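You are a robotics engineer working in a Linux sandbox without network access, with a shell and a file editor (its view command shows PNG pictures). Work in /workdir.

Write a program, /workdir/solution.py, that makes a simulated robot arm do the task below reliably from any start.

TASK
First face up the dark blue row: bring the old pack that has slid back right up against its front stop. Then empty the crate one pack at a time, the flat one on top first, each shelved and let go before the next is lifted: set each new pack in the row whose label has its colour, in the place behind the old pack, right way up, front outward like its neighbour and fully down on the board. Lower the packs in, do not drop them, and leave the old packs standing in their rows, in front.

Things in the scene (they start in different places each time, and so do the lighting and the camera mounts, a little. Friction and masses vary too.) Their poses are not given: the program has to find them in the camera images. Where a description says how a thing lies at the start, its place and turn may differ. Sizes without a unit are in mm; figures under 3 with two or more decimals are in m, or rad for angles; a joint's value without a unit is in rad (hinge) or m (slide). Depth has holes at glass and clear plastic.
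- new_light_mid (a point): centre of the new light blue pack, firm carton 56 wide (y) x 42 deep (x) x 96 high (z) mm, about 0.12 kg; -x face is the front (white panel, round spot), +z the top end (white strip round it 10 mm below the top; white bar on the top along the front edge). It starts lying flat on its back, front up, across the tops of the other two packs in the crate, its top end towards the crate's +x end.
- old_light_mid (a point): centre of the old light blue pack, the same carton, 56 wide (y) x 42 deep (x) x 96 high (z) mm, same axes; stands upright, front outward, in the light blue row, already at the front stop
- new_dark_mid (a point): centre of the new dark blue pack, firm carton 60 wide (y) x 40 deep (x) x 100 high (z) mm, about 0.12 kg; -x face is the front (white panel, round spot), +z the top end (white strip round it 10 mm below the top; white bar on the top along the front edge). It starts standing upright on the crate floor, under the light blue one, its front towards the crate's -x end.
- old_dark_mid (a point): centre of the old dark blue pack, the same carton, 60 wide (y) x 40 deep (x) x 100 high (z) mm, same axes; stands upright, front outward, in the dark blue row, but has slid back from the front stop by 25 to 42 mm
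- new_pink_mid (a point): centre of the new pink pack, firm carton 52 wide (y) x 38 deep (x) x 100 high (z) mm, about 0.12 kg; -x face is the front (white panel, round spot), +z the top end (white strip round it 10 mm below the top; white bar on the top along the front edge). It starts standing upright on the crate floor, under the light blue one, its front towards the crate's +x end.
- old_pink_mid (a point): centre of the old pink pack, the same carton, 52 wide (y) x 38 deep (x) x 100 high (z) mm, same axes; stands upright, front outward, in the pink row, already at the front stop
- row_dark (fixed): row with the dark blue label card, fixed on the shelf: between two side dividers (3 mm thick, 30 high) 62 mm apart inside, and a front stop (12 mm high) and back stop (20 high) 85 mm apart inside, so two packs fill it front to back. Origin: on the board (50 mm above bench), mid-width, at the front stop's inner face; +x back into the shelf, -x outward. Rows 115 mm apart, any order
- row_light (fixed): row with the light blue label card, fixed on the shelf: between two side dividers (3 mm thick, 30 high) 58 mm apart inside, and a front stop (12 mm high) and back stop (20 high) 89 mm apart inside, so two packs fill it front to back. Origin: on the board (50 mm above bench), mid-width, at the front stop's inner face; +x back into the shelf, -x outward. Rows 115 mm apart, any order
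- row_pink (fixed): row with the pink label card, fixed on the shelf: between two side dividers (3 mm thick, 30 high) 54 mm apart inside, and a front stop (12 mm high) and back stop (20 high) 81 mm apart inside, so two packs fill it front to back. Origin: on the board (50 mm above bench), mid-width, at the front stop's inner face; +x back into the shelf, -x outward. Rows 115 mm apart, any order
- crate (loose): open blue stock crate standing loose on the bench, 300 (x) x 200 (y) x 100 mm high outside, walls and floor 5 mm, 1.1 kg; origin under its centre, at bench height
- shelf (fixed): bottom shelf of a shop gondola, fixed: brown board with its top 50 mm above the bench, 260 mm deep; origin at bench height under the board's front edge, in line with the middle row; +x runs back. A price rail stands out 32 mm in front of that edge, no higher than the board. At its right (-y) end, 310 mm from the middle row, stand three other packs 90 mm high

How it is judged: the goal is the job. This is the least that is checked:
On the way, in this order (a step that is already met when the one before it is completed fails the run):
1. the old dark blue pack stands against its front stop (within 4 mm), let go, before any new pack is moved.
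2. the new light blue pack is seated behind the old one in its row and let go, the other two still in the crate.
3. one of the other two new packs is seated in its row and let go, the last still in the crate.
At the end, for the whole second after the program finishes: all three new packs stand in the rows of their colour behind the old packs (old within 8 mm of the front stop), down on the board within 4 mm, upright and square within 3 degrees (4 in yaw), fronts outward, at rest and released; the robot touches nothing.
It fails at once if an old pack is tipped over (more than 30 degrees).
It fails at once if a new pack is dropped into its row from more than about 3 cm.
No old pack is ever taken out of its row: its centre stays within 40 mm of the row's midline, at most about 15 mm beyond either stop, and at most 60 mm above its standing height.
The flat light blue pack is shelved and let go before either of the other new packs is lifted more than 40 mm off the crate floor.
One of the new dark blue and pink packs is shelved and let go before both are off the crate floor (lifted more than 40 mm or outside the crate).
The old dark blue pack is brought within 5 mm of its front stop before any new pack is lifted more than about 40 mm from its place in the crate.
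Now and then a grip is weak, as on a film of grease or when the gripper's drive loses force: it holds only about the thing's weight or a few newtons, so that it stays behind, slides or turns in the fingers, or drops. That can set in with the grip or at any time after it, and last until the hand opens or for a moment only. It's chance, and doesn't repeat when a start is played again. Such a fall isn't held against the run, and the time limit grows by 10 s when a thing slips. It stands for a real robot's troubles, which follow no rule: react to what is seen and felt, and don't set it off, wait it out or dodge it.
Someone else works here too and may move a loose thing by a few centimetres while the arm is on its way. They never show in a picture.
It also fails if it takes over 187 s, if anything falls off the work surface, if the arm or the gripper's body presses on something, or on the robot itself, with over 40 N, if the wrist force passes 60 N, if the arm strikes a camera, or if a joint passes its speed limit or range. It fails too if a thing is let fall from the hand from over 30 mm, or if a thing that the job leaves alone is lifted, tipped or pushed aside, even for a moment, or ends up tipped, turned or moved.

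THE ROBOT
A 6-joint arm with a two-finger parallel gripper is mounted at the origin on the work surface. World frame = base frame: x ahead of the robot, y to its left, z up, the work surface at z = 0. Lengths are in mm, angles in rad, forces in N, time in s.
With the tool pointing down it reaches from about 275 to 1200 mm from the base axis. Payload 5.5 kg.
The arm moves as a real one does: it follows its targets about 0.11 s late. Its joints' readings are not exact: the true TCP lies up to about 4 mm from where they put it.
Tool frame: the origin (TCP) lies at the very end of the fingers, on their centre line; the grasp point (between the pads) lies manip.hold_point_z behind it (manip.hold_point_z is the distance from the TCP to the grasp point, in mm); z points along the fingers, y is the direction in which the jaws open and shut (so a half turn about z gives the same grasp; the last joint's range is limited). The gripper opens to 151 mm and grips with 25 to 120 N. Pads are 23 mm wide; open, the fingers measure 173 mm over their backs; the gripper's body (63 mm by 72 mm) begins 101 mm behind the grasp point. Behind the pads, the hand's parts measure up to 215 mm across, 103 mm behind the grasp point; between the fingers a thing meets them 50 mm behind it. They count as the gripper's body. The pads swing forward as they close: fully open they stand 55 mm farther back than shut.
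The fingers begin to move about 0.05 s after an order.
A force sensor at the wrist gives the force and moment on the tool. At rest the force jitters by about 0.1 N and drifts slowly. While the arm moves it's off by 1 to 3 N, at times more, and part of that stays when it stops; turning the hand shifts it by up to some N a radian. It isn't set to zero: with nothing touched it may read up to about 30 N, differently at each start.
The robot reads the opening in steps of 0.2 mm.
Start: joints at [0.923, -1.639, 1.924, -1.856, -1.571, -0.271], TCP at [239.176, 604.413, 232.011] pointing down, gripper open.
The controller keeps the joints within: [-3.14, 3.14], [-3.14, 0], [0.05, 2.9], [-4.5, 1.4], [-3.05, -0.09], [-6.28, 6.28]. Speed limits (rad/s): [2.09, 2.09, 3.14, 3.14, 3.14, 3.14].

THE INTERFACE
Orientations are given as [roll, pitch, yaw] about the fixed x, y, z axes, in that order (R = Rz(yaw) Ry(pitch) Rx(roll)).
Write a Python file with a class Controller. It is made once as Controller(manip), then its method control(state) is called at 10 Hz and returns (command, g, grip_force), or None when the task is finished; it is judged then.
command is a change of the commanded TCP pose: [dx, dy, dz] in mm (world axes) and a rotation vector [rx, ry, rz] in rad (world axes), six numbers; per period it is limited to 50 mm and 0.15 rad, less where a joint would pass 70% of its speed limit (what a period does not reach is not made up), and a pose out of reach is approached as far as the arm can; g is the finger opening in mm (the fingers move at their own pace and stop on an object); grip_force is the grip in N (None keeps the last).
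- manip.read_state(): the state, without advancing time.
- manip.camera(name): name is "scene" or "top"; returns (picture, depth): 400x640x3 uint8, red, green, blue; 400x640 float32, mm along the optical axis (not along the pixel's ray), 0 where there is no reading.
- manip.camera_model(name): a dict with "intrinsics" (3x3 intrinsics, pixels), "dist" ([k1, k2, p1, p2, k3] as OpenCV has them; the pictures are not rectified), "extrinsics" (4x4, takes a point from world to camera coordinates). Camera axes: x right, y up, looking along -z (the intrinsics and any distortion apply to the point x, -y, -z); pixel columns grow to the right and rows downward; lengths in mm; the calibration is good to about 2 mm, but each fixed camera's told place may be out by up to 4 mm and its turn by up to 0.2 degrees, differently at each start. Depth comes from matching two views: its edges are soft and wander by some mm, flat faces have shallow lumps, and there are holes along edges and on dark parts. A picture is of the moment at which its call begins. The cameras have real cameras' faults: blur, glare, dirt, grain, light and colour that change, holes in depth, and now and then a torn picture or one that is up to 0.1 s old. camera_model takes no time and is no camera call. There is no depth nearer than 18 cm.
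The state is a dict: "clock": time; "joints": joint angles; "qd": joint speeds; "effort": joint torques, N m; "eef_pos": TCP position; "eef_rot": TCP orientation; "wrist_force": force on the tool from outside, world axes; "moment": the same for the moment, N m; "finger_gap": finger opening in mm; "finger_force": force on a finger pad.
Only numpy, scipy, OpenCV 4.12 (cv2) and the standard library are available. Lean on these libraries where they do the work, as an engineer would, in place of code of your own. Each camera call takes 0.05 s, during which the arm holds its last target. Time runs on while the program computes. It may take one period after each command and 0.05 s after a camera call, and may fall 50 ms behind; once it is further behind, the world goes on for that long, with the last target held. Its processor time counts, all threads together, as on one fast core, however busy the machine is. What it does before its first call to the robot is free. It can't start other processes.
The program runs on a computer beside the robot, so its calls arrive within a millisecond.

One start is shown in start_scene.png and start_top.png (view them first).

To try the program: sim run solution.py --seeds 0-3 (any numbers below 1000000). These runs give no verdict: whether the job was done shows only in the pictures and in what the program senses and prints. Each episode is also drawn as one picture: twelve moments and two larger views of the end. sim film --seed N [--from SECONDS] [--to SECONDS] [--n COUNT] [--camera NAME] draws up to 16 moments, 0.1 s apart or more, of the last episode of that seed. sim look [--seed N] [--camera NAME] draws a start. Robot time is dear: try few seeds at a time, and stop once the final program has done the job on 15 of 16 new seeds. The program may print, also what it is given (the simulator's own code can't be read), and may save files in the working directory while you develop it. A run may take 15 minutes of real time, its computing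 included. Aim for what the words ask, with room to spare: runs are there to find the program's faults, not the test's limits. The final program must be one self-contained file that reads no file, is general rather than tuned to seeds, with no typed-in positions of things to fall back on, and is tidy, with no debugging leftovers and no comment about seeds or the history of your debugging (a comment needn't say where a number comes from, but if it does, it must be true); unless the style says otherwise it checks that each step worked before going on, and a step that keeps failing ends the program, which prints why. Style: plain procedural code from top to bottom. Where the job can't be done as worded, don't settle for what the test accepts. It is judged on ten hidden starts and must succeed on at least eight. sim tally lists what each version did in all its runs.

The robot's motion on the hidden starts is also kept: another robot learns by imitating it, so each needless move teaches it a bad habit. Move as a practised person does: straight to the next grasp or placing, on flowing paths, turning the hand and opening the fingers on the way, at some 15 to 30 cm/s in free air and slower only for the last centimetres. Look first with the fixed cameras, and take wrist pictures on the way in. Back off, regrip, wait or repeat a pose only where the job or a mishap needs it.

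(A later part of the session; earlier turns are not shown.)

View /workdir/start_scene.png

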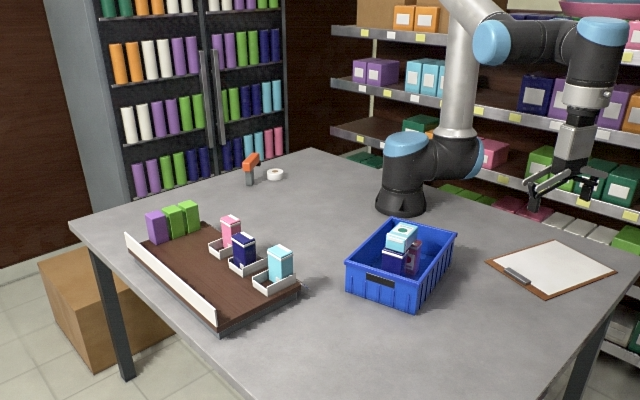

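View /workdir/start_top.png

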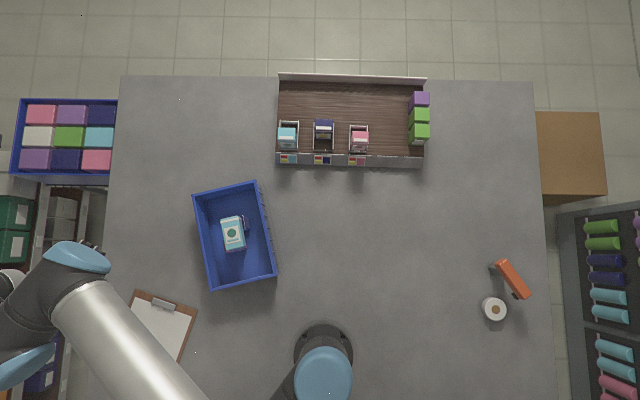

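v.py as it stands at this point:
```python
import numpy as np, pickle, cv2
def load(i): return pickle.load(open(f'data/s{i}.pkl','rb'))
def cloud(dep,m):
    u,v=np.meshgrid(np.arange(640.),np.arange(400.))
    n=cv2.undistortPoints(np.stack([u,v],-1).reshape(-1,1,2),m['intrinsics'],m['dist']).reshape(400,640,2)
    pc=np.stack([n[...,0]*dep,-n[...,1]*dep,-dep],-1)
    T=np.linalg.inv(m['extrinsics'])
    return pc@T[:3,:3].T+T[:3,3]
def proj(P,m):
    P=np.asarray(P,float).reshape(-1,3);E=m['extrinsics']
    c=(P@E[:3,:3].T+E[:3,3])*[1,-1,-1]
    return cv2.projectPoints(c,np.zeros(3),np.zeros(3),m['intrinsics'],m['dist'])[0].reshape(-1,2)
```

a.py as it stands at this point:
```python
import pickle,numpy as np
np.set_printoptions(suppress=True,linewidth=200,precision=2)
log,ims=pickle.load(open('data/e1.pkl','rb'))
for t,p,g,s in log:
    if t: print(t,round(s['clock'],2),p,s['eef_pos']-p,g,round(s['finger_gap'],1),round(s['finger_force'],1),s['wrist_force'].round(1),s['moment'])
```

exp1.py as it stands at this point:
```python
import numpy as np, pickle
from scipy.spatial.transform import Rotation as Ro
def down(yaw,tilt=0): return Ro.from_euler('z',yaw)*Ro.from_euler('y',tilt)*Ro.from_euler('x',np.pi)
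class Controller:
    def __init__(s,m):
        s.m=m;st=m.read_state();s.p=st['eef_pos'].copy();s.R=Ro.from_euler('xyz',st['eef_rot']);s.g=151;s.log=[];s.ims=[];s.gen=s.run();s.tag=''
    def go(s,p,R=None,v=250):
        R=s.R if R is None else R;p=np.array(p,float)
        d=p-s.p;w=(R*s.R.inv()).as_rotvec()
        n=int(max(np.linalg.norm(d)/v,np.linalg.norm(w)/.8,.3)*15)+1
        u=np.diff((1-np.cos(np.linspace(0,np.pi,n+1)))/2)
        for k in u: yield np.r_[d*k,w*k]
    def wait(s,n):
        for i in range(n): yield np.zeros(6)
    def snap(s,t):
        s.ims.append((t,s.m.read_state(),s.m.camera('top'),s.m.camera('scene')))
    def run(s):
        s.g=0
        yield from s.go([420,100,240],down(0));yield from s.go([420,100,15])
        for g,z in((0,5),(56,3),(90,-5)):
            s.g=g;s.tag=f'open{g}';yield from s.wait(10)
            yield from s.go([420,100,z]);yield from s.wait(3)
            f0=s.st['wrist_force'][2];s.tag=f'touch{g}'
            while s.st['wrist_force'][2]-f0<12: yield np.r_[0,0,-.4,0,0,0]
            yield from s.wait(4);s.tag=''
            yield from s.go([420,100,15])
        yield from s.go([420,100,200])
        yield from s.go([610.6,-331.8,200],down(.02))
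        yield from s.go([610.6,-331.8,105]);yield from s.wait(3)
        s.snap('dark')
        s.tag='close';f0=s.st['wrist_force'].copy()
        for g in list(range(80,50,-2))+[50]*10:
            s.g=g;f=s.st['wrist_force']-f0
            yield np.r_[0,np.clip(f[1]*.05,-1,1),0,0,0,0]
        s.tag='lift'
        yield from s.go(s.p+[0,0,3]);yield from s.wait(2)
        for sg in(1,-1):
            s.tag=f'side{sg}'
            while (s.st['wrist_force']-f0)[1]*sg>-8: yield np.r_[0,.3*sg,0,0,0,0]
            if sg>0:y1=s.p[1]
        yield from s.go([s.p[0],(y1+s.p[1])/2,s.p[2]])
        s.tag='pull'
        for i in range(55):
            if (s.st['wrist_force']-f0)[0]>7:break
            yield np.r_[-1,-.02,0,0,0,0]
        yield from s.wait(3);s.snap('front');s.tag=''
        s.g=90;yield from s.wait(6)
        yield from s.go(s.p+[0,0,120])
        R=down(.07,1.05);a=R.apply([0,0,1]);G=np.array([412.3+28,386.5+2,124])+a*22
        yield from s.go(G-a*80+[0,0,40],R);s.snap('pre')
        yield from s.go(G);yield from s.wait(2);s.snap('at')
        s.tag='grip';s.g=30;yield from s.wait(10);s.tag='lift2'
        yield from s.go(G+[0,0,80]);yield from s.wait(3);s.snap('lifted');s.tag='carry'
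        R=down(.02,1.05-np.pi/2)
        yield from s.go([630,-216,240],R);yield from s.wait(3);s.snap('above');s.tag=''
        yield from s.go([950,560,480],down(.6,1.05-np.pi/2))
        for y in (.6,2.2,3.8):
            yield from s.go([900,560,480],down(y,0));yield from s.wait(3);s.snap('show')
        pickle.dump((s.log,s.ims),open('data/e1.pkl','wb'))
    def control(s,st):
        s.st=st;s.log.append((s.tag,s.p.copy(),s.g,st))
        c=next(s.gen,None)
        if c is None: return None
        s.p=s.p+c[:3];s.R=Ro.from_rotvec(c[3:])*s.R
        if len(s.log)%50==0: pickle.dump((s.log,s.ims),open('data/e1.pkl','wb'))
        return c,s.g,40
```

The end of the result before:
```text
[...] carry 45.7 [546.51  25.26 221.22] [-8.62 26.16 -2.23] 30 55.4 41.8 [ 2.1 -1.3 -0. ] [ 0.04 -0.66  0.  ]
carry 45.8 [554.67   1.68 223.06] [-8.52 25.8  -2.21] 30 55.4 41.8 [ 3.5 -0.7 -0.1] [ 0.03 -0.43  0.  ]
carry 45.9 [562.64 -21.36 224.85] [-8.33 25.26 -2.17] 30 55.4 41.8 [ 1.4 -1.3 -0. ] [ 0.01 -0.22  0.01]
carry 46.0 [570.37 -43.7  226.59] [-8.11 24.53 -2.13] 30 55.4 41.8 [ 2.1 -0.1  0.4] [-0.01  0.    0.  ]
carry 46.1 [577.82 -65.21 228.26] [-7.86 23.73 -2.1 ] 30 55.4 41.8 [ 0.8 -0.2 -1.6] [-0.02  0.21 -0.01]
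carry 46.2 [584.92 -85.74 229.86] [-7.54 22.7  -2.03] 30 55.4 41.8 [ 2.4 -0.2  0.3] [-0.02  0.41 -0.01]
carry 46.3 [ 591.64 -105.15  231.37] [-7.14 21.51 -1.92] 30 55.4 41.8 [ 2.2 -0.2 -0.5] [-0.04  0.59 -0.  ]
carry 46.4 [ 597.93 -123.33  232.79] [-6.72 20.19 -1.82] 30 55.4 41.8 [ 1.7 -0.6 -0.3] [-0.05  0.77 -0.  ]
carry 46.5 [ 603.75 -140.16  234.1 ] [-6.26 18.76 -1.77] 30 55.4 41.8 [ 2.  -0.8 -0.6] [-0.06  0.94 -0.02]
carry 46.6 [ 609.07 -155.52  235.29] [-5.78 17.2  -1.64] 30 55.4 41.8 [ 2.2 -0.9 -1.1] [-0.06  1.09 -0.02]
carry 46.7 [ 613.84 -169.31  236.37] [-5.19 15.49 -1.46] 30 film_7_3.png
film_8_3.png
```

```bash
cd /workdir; cat > a.py <<'E'
from v import *
log,ims=pickle.load(open('data/e1.pkl','rb'))
T=[cv2.resize(x[2][0][50:320,140:480],None,fx=1.8,fy=1.8,interpolation=cv2.INTER_CUBIC) for x in ims[:6]]
S=[cv2.resize(x[3][0][130:330,110:490],None,fx=2.4,fy=2.4,interpolation=cv2.INTER_CUBIC) for x in ims[:6]]
cv2.imwrite('t.png',np.vstack([np.hstack(T[:3]),np.hstack(T[3:])])[...,::-1])
cv2.imwrite('s.png',np.hstack([np.vstack(S[:3]),np.vstack(S[3:])])[...,::-1])
cv2.imwrite('u.png',np.hstack([cv2.resize(x[3][0][50:300,230:430],None,fx=3,fy=3,interpolation=cv2.INTER_CUBIC) for x in ims[6:]])[...,::-1])
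E
python3 a.py
```

View /workdir/t.png

View /workdir/s.png

View /workdir/u.png

View /workdir/pics/film_8_3.png

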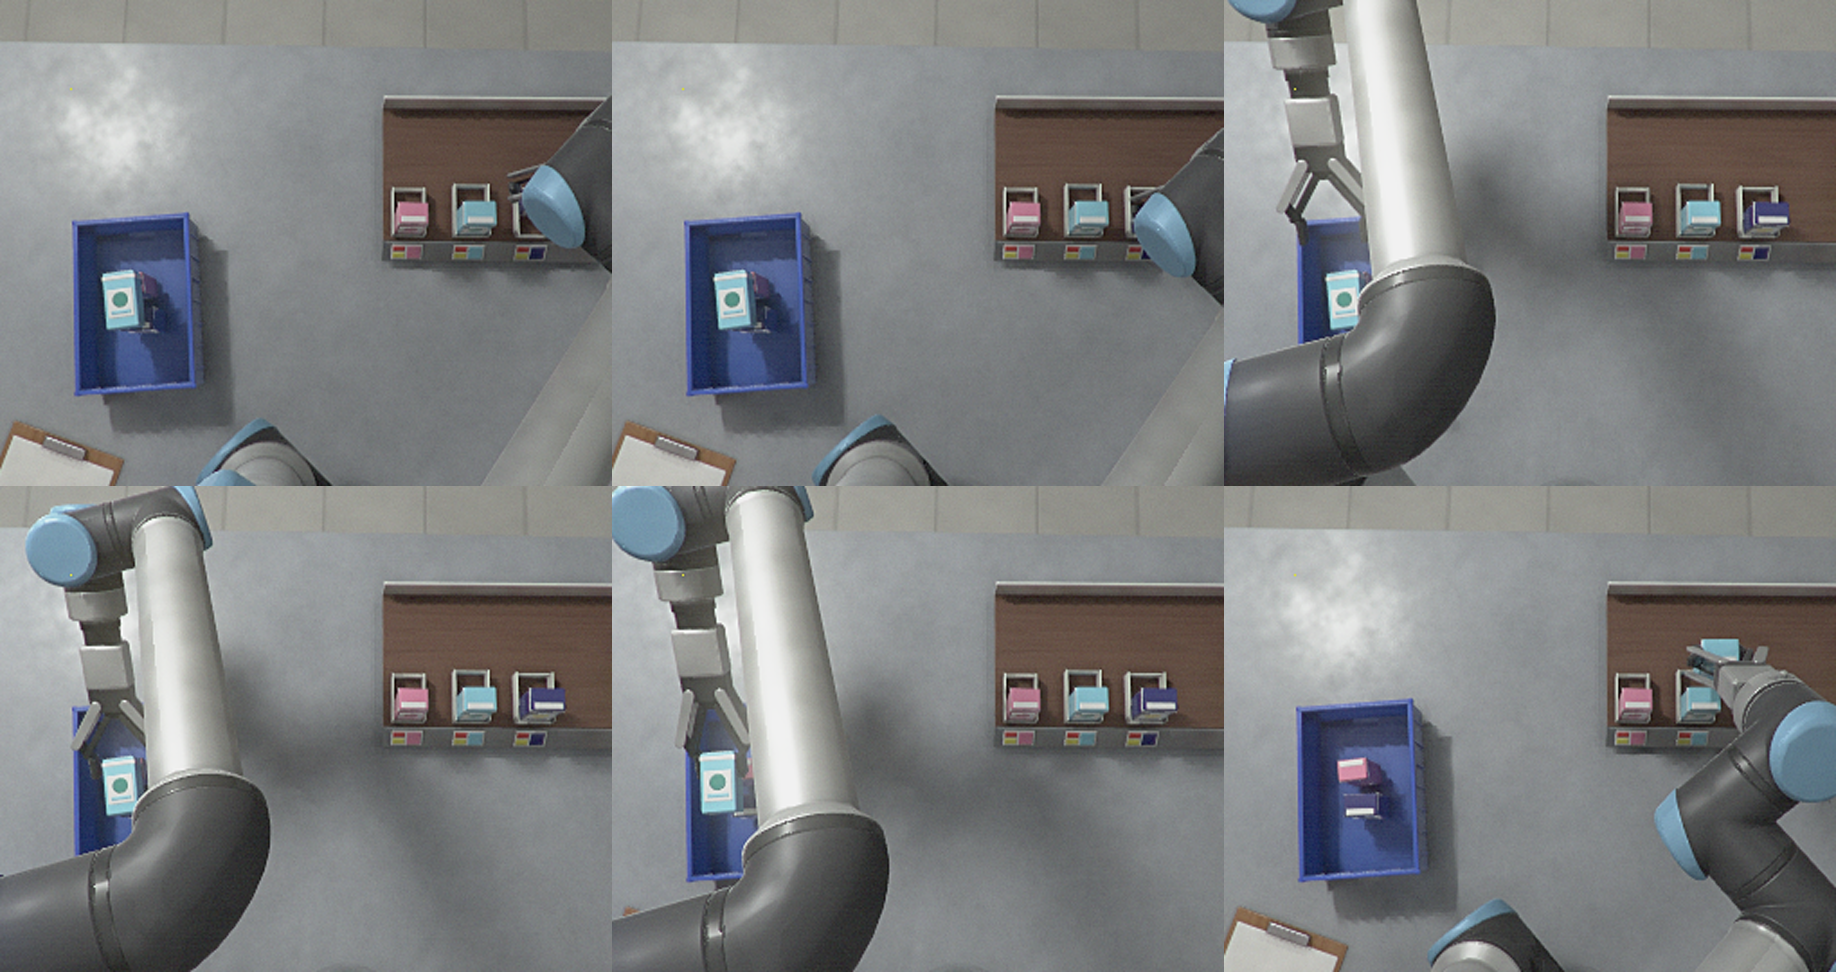

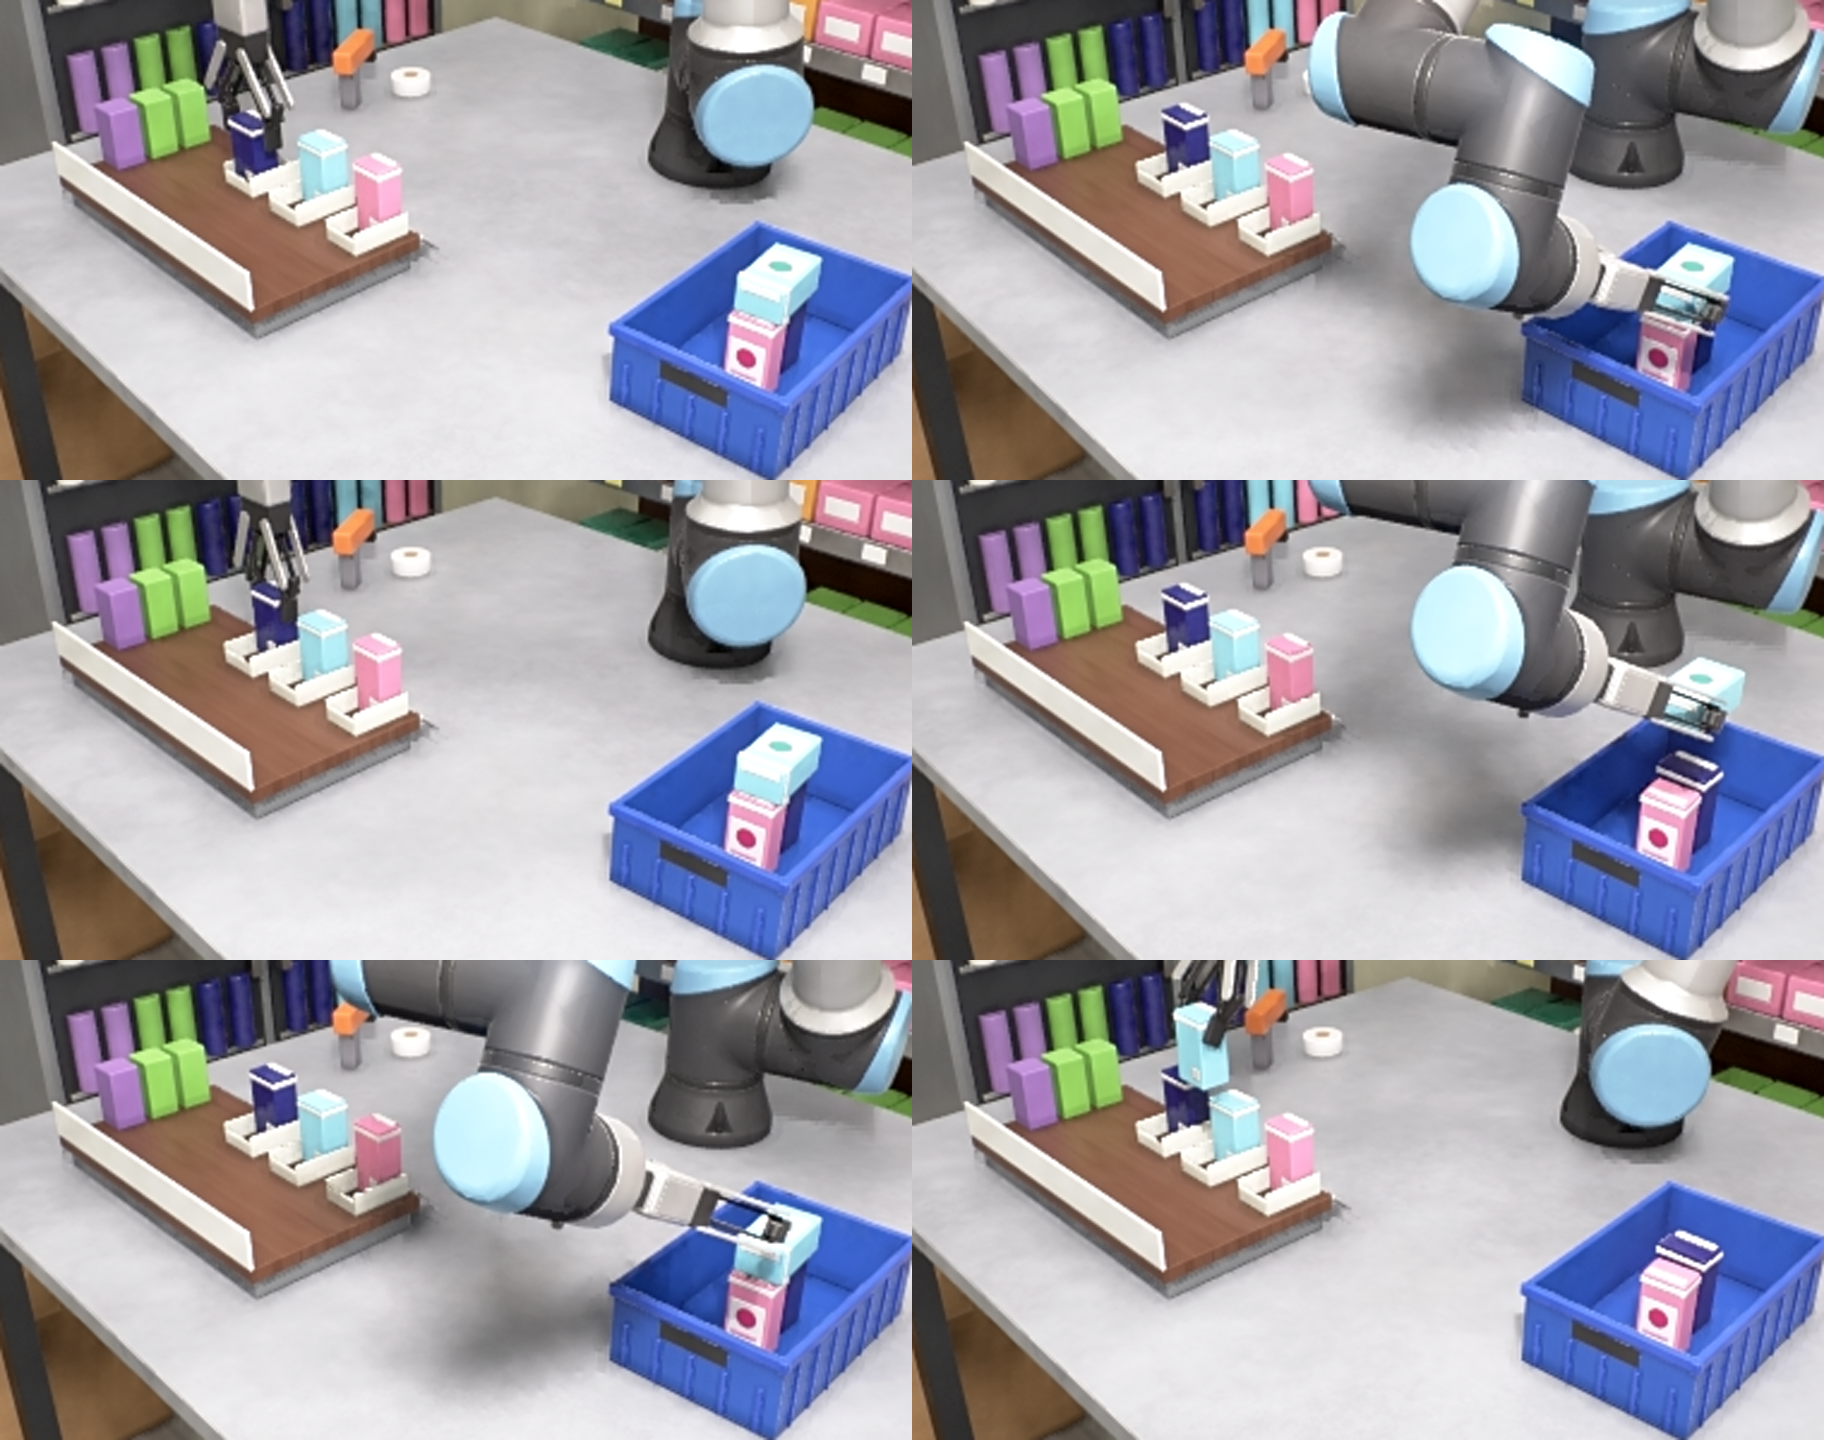

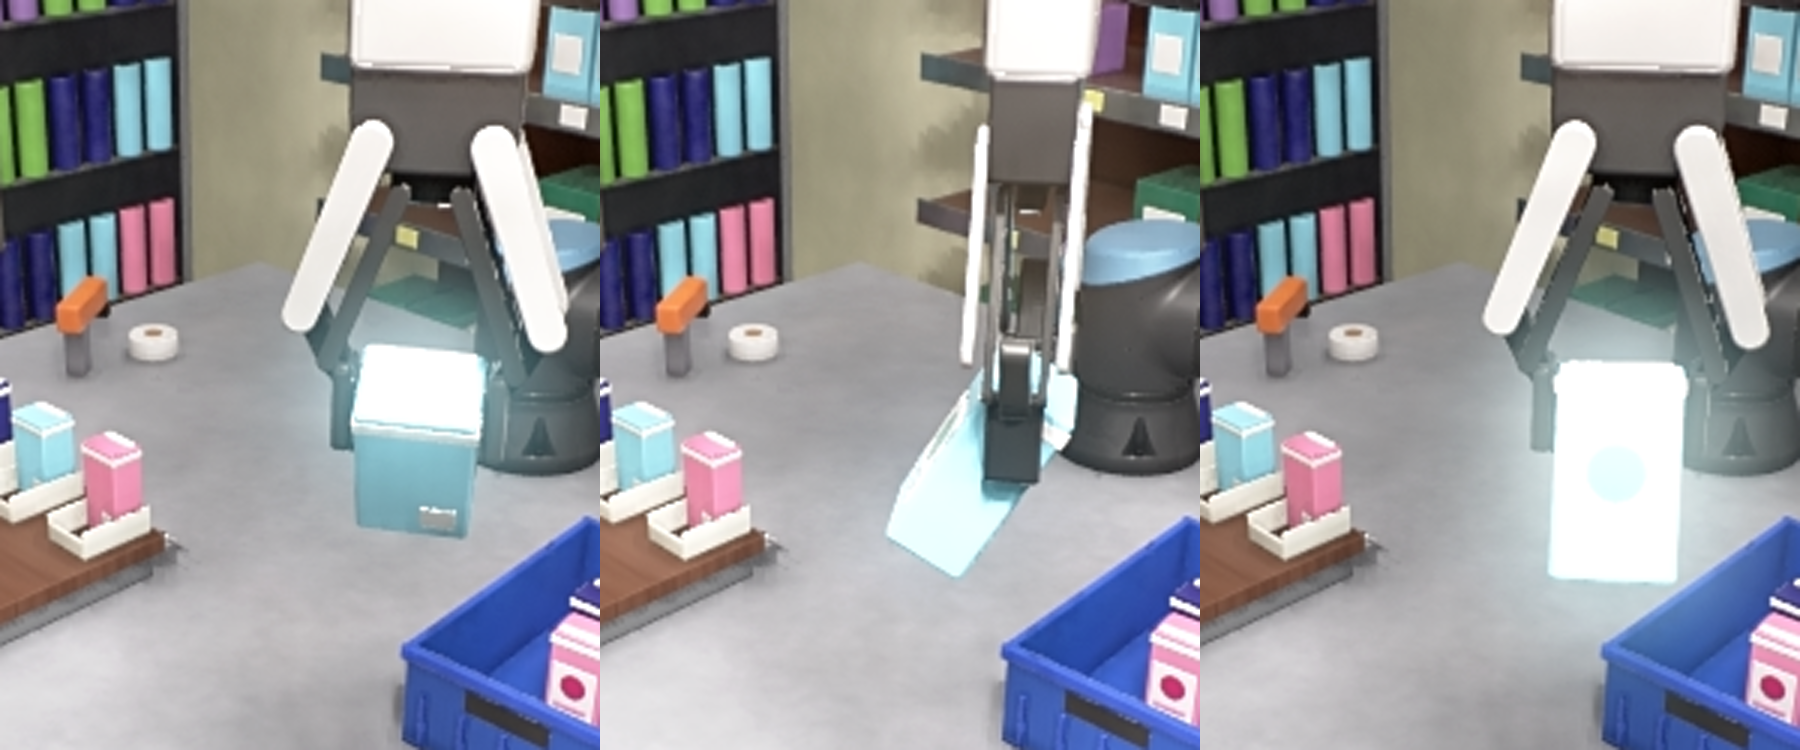

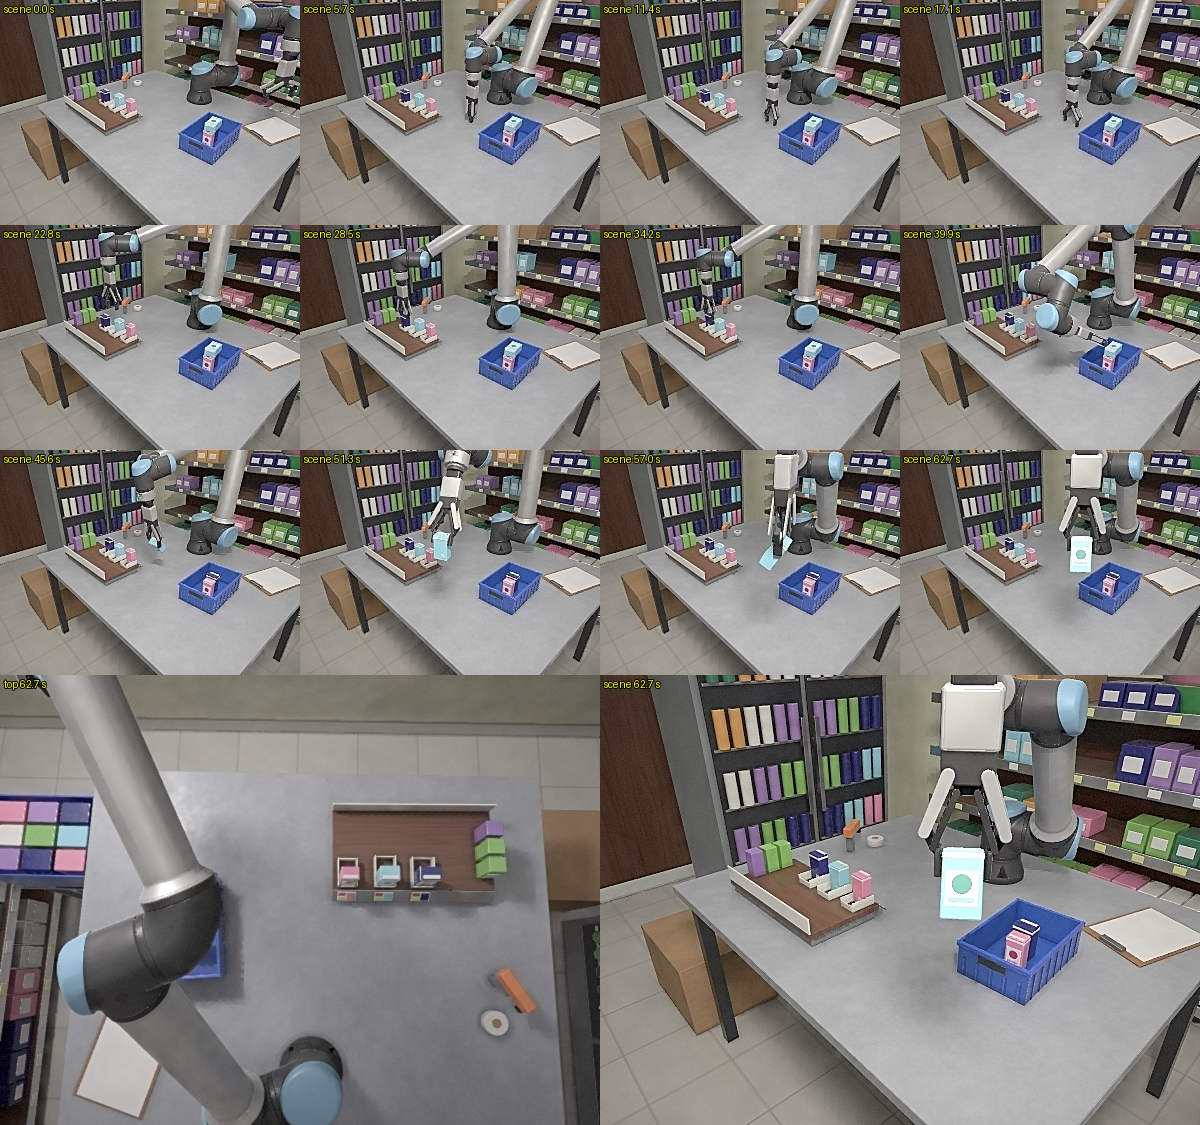

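```bash
cd /workdir; python3 - <<'E'
s=open('exp1.py').read()
a=s.index('    def run(s):');b=s.index("        pickle.dump((s.log,s.ims),open('data/e1.pkl','wb'))\n    def control")
s=s[:a]+'''    def run(s):
        s.g=90
        R=down(.07,1.22);a=R.apply([0,0,1]);G=np.array([412.3+28,386.5+2,126])+a*23.4
        yield from s.go(G-a*80+[0,0,90],R);s.snap('pre')
        yield from s.go(G);yield from s.wait(2);s.snap('at')
        s.g=30;yield from s.wait(6)
        yield from s.go(G+[0,0,80]);yield from s.wait(3);s.snap('lifted')
        R=down(.02,1.22-np.pi/2)
        yield from s.go([630,-216,240],R);yield from s.wait(3);s.snap('above');s.tag=''
        yield from s.go([720,-216,240]);yield from s.go([720,-216,112]);yield from s.wait(3);s.snap('low')
        for v in (.5,2.,3.):
            s.tag=f'press{v}';f0=s.st['wrist_force'][2]
            while s.st['wrist_force'][2]-f0<(25 if v<1 else 4): yield np.r_[0,0,-v,0,0,0]
            yield np.r_[0,0,v,0,0,0]
            yield from s.wait(3);s.tag=''
            yield from s.go(s.p+[0,0,8]);yield from s.wait(3)
            pickle.dump((s.log,s.ims),open('data/e1.pkl','wb'))
        s.tag='loose'
        for g in (54,54.5,55,55.2,55.4):
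            s.g=g;yield from s.wait(2)
        s.g=30;yield from s.wait(2)
        s.tag='slide'
        for i in range(40):
            if s.st['wrist_force'][2]-f0>42:break
            yield np.r_[0,0,-.5,0,0,0]
        s.snap('slid')
'''+s[b:]
open('exp2.py','w').write(s.replace('e1.pkl','e2.pkl').replace('s.g,40','s.g,25').replace('%50==0','%10==0'))
E
sim run exp2.py --seeds 3; cat > a.py <<'E'
from v import *
np.set_printoptions(suppress=True,linewidth=200,precision=2)
log,ims=pickle.load(open('data/e2.pkl','rb'))
for t,p,g,s in log:
    if t: print(t,round(s['clock'],2),p[2].round(1),s['eef_pos']-p,g,round(s['finger_gap'],1),round(s['finger_force'],1),s['wrist_force'].round(1),s['moment'])
R=[]
for i,c,a in((1,(531,368.3),9),(2,(510.6,257),1),(3,(412.3,386.5),5),(5,(352.4,341.3),-1)):
    d=load(i);im=np.mean([x[0] for x in d['top']],0).astype(np.uint8);a=np.radians(a)
    X,Y=np.meshgrid(np.arange(60,-60,-.2),np.arange(40,-40,-.2),indexing='ij')
    uv=proj(np.stack([c[0]+X*np.cos(a)-Y*np.sin(a),c[1]+X*np.sin(a)+Y*np.cos(a),X*0+147],-1),d['top_m']).reshape(*X.shape,2).astype('f')
    R.append(cv2.remap(im,uv,None,cv2.INTER_CUBIC))
f=cv2.imread('pics/film_8_3.png')[860:935,935:990,::-1]
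cv2.imwrite('t.png',np.hstack(R[:3]+[cv2.resize(f,None,fx=8,fy=8,interpolation=cv2.INTER_CUBIC)])[...,::-1])
E
python3 a.py
```

View /workdir/t.png

```text
seed 3: ran (24.0 s)
  peaks (forces smoothed over 0.04 s; joint_speed as a share of its limit): {'wrist_N': 48.84, 'joint_speed': 0.22}
seed 3 drawn, picture: /workdir/pics/film_9_3.png
1 run
press0.5 12.1 111.5 [-0.07  0.    0.3 ] 30 55.9 27.4 [ 1.9 -0.9 -0.4] [-0.03  1.19 -0.01]
press0.5 12.2 111.0 [-0.04  0.02  0.45] 30 55.9 27.4 [ 1.9 -0.8 -0.7] [-0.02  1.2  -0.01]
press0.5 12.3 110.5 [-0.05  0.03  0.41] 30 55.9 27.4 [ 2.  -0.7 -0.5] [-0.03  1.21 -0.01]
press0.5 12.4 110.0 [-0.04  0.03  0.44] 30 55.9 27.4 [ 2.2 -0.8 -0.3] [-0.03  1.2  -0.01]
press0.5 12.5 109.5 [-0.08  0.01  0.43] 30 55.9 27.4 [ 2.1 -0.8 -0.4] [-0.03  1.2  -0.01]
press0.5 12.6 109.0 [-0.05  0.05  0.42] 30 55.9 27.4 [ 2.1 -0.6 -0.4] [-0.03  1.2  -0.  ]
press0.5 12.7 108.5 [-0.06  0.02  0.43] 30 55.9 27.4 [ 1.9 -0.7 -0.7] [-0.03  1.2  -0.  ]
press0.5 12.8 108.0 [-0.04  0.01  0.47] 30 55.9 27.4 [ 2.1 -0.7 -0.6] [-0.03  1.2  -0.01]
press0.5 12.9 107.5 [-0.06  0.05  0.42] 30 55.9 27.4 [ 2.2 -0.4 -0.7] [-0.03  1.2   0.  ]
press0.5 13.0 107.0 [-0.06  0.02  0.44] 30 55.9 27.4 [ 2.1 -0.6 -0.8] [-0.03  1.21 -0.  ]
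press0.5 13.1 106.5 [-0.08  0.04  0.39] 30 55.9 27.4 [ 2.  -0.7 -0.6] [-0.03  1.2  -0.01]
press0.5 13.2 106.0 [-0.05  0.04  0.44] 30 55.9 27.4 [ 2.1 -0.6 -0.5] [-0.03  1.2  -0.01]
press0.5 13.3 105.5 [-0.05  0.04  0.48] 30 55.9 27.4 [ 2.  -0.8 -0.6] [-0.03  1.2   0.01]
press0.5 13.4 105.0 [-0.05  0.03  0.39] 30 55.9 27.4 [ 2.1 -0.7 -0.5] [-0.03  1.2  -0.  ]
press0.5 13.5 104.5 [-0.07 -0.    0.47] 30 55.9 27.4 [ 2.3 -0.5 -0.7] [-0.03  1.2   0.  ]
press0.5 13.6 104.0 [-0.07  0.04  0.44] 30 55.9 27.4 [ 2.1 -0.7 -1. ] [-0.03  1.2  -0.  ]
press0.5 13.7 103.5 [0.08 0.01 0.58] 30 55.9 27.2 [2.  0.  2.8] [0.34 0.89 0.07]
press0.5 13.8 103.0 [ 0.33 -0.12  0.95] 30 55.9 27.0 [0.7 0.2 7.1] [0.61 0.72 0.15]
press0.5 13.9 102.5 [ 0.65 -0.25  1.41] 30 55.9 26.8 [ 0.3  0.6 10.6] [0.81 0.46 0.19]
press0.5 14.0 102.0 [ 0.85 -0.43  1.72] 30 55.9 25.0 [ 0.1 -1.3 10. ] [-0.05  0.55 -0.07]
press0.5 14.1 101.5 [ 0.97 -0.74  1.94] 30 55.9 24.3 [-0.4 -2.  13.8] [-0.31  0.13 -0.17]
press0.5 14.2 101.0 [ 1.12 -0.89  2.18] 30 55.7 24.2 [ 0.3 -2.8 12.1] [-0.61  0.23 -0.26]
press0.5 14.3 100.5 [ 1.23 -0.99  2.34] 30 55.7 23.9 [ 0.4 -2.9 16. ] [-0.56 -0.21 -0.26]
press0.5 14.4 100.0 [ 1.4  -1.17  2.61] 30 55.7 23.7 [ 0.7 -3.2 17.5] [-0.6  -0.35 -0.27]
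press0.5 14.5 99.5 [ 1.59 -1.18  2.82] 30 55.7 23.7 [-0.3 -2.1 21.3] [-0.07 -0.5  -0.14]
press0.5 14.6 99.0 [ 1.78 -1.29  3.13] 30 55.7 23.6 [-0.7 -2.7 22. ] [-0.32 -0.52 -0.22]
press0.5 14.7 98.5 [ 2.01 -1.44  3.47] 30 55.7 24.3 [-2.3 -2.1 26. ] [ 0.01 -0.66 -0.14]
press0.5 14.8 99.0 [ 2.17 -1.51  2.86] 30 55.7 24.4 [-2.3 -1.9 27.7] [ 0.11 -0.81 -0.12]
press0.5 14.9 99.0 [ 2.08 -1.49  2.92] 30 55.7 23.9 [ 0.7 -3.1 22.4] [-0.44 -1.32 -0.31]
press0.5 15.0 99.0 [ 2.11 -1.49  2.96] 30 55.7 23.8 [ 1.2 -3.  22.1] [-0.51 -1.44 -0.33]
press0.5 15.1 99.0 [ 2.06 -1.43  2.91] 30 55.7 23.8 [ 1.2 -3.2 22.2] [-0.5  -1.43 -0.32]
press2.0 16.0 105.0 [-0.  -0.   1.6] 30 55.4 26.3 [ 2.7 -0.9 -0.4] [-0.04  1.17  0.  ]
press2.0 16.1 103.0 [-0.03  0.01  2.03] 30 55.4 26.3 [ 2.2 -0.6 -1.1] [-0.03  1.2  -0.  ]
press2.0 16.2 101.0 [-0.05  0.02  2.06] 30 55.4 26.3 [ 2.2 -0.7 -0.5] [-0.03  1.2  -0.  ]
press2.0 16.3 99.0 [ 0.71 -0.33  3.04] 30 55.4 27.9 [-0.7  0.5 17.5] [ 0.75 -0.04  0.19]
press2.0 16.4 101.0 [ 1.59 -0.77  1.01] 30 55.4 28.2 [-0.6  0.7 20. ] [ 1.12 -0.5   0.25]
press2.0 16.5 101.0 [ 1.16 -0.64  1.19] 30 55.4 26.9 [ 3.6 -1.6  8.1] [-0.14 -0.53 -0.13]
press2.0 16.6 101.0 [ 0.95 -0.59  1.2 ] 30 55.4 26.9 [ 3.3 -1.4  7.4] [-0.19 -0.45 -0.14]
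press2.0 16.7 101.0 [ 0.92 -0.56  1.19] 30 55.4 26.9 [ 3.6 -1.5  7.8] [-0.2  -0.48 -0.15]
press3.0 17.6 106.0 [ 0.02 -0.    2.48] 30 55.4 26.3 [ 2.3 -0.4 -0. ] [-0.04  1.17 -0.  ]
press3.0 17.7 103.0 [ 0.01 -0.    3.11] 30 55.4 26.3 [ 2.8 -0.4 -0.3] [-0.03  1.2  -0.  ]
press3.0 17.8 100.0 [-0.06  0.05  3.11] 30 55.4 26.3 [ 2.3 -0.5 -0.1] [-0.02  1.2  -0.01]
press3.0 17.9 97.0 [ 1.25 -0.58  4.88] 30 55.4 29.1 [-2.8  1.5 28.6] [ 1.43 -0.95  0.33]
press3.0 18.0 100.0 [ 2.54 -1.26  1.79] 30 55.4 29.4 [-1.9  2.1 31.9] [ 1.8  -1.3   0.39]
press3.0 18.1 100.0 [ 1.86 -1.09  2.01] 30 55.4 27.5 [ 4.3 -1.9 13.5] [-0.21 -1.52 -0.17]
press3.0 18.2 100.0 [ 1.59 -0.97  2.04] 30 55.4 27.5 [ 4.9 -2.2 13.4] [-0.33 -1.5  -0.2 ]
press3.0 18.3 100.0 [ 1.58 -0.93  2.05] 30 55.4 27.5 [ 5.  -2.1 13.1] [-0.34 -1.5  -0.2 ]
loose 19.2 108.0 [-0.07  0.03 -0.12] 54 55.4 26.4 [ 2.4 -0.7 -0.9] [-0.02  1.2  -0.01]
loose 19.3 108.0 [-0.05  0.08 -0.14] 54 55.4 26.4 [ 2.1 -0.6 -0.7] [-0.03  1.2   0.  ]
loose 19.4 108.0 [-0.05  0.01 -0.1 ] 54.5 55.4 26.4 [ 2.2 -0.8 -0.9] [-0.03  1.2  -0.  ]
loose 19.5 108.0 [-0.05  0.04 -0.1 ] 54.5 55.4 26.4 [ 2.1 -0.9 -0.6] [-0.03  1.19 -0.  ]
loose 19.6 108.0 [-0.06  0.07 -0.13] 55 55.4 26.4 [ 2.2 -0.7 -0.8] [-0.03  1.21 -0.  ]
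loose 19.7 108.0 [-0.05  0.05 -0.11] 55 55.4 26.4 [ 2.4 -0.7 -0.7] [-0.03  1.21 -0.01]
loose 19.8 108.0 [-0.06  0.06 -0.12] 55.2 55.4 26.4 [ 2.1 -0.7 -0.8] [-0.03  1.2  -0.  ]
loose 19.9 108.0 [-0.07  0.04 -0.15] 55.2 55.4 26.4 [ 2.  -0.7 -0.6] [-0.03  1.2  -0.  ]
loose 20.0 108.0 [-0.04  0.05 -0.1 ] 55.4 55.4 25.2 [ 2.  -0.5 -0.4] [-0.02  1.2  -0.01]
loose 20.1 108.0 [-0.09  0.03 -0.13] 55.4 55.4 25.2 [ 2.4 -0.8 -0.8] [-0.04  1.2  -0.01]
loose 20.2 108.0 [-0.08  0.05 -0.13] 30 55.4 26.5 [ 2.3 -0.6 -0.8] [-0.03  1.2  -0.  ]
loose 20.3 108.0 [-0.08  0.03 -0.14] 30 55.4 26.5 [ 2.2 -0.6 -0.6] [-0.03  1.2  -0.01]
slide 20.4 107.5 [-0.04  0.01  0.3 ] 30 55.4 26.5 [ 2.2 -0.5 -0.7] [-0.03  1.19 -0.  ]
slide 20.5 107.0 [-0.07  0.03  0.4 ] 30 55.4 26.5 [ 2.1 -0.6 -0.8] [-0.03  1.2  -0.  ]
slide 20.6 106.5 [-0.06  0.01  0.44] 30 55.4 26.5 [ 2.2 -0.8 -0.7] [-0.03  1.21 -0.01]
slide 20.7 106.0 [-0.06  0.04  0.44] 30 55.4 26.5 [ 2.  -0.8 -0.5] [-0.03  1.2  -0.01]
slide 20.8 105.5 [-0.06  0.03  0.43] 30 55.4 26.5 [ 2.1 -0.6 -0.5] [-0.04  1.2  -0.01]
slide 20.9 105.0 [-0.07  0.05  0.44] 30 55.4 26.5 [ 2.3 -0.8 -0.8] [-0.03  1.2  -0.01]
slide 21.0 104.5 [-0.06  0.03  0.44] 30 55.4 26.5 [ 2.3 -0.5 -0.5] [-0.03  1.2  -0.01]
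slide 21.1 104.0 [-0.05  0.03  0.42] 30 55.4 26.5 [ 2.1 -0.7 -0.4] [-0.03  1.19 -0.01]
slide 21.2 103.5 [-0.06  0.02  0.44] 30 55.4 26.5 [ 2.5 -0.6 -0.5] [-0.03  1.2  -0.01]
slide 21.3 103.0 [-0.06  0.04  0.42] 30 55.4 26.5 [ 2.1 -0.8 -0.4] [-0.03  1.19 -0.01]
slide 21.4 102.5 [-0.06  0.06  0.45] 30 55.4 26.5 [ 2.2 -1.  -0.2] [-0.03  1.2  -0.01]
slide 21.5 102.0 [-0.05  0.05  0.43] 30 55.4 26.6 [ 2.1 -0.7 -0.2] [-0.02  1.2  -0.  ]
slide 21.6 101.5 [ 0.19 -0.1   0.78] 30 55.4 27.0 [ 1.  -0.1  4.9] [0.13 0.84 0.07]
slide 21.7 101.0 [ 0.48 -0.26  1.19] 30 55.4 27.3 [0.6 0.3 8.8] [0.29 0.61 0.13]
slide 21.8 100.5 [ 0.8  -0.41  1.63] 30 55.4 27.8 [-0.5  0.5 12.7] [0.52 0.4  0.19]
slide 21.9 100.0 [ 1.07 -0.57  2.04] 30 55.4 28.2 [-1.   1.1 16.6] [0.74 0.15 0.23]
slide 22.0 99.5 [ 1.41 -0.7   2.51] 30 55.4 28.5 [-1.5  1.3 20.4] [ 0.97 -0.17  0.26]
slide 22.1 99.0 [ 1.71 -0.84  2.91] 30 55.4 28.9 [-2.1  1.5 24.4] [ 1.22 -0.51  0.3 ]
slide 22.2 98.5 [ 1.98 -0.99  3.32] 30 55.4 29.2 [-2.5  1.9 28.1] [ 1.46 -0.83  0.34]
slide 22.3 98.0 [ 2.31 -1.17  3.79] 30 55.4 29.5 [-2.9  2.  32.1] [ 1.7  -1.13  0.38]
slide 22.4 97.5 [ 2.61 -1.28  4.22] 30 55.4 29.9 [-3.7  2.5 36.1] [ 1.96 -1.4   0.43]
slide 22.5 97.0 [ 2.9  -1.46  4.66] 30 55.4 30.2 [-4.3  2.8 40.4] [ 2.1  -1.56  0.48]
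slide 22.6 96.5 [ 3.15 -1.61  5.04] 30 55.4 30.4 [-5.3  2.9 43.8] [ 2.08 -1.61  0.51]
```

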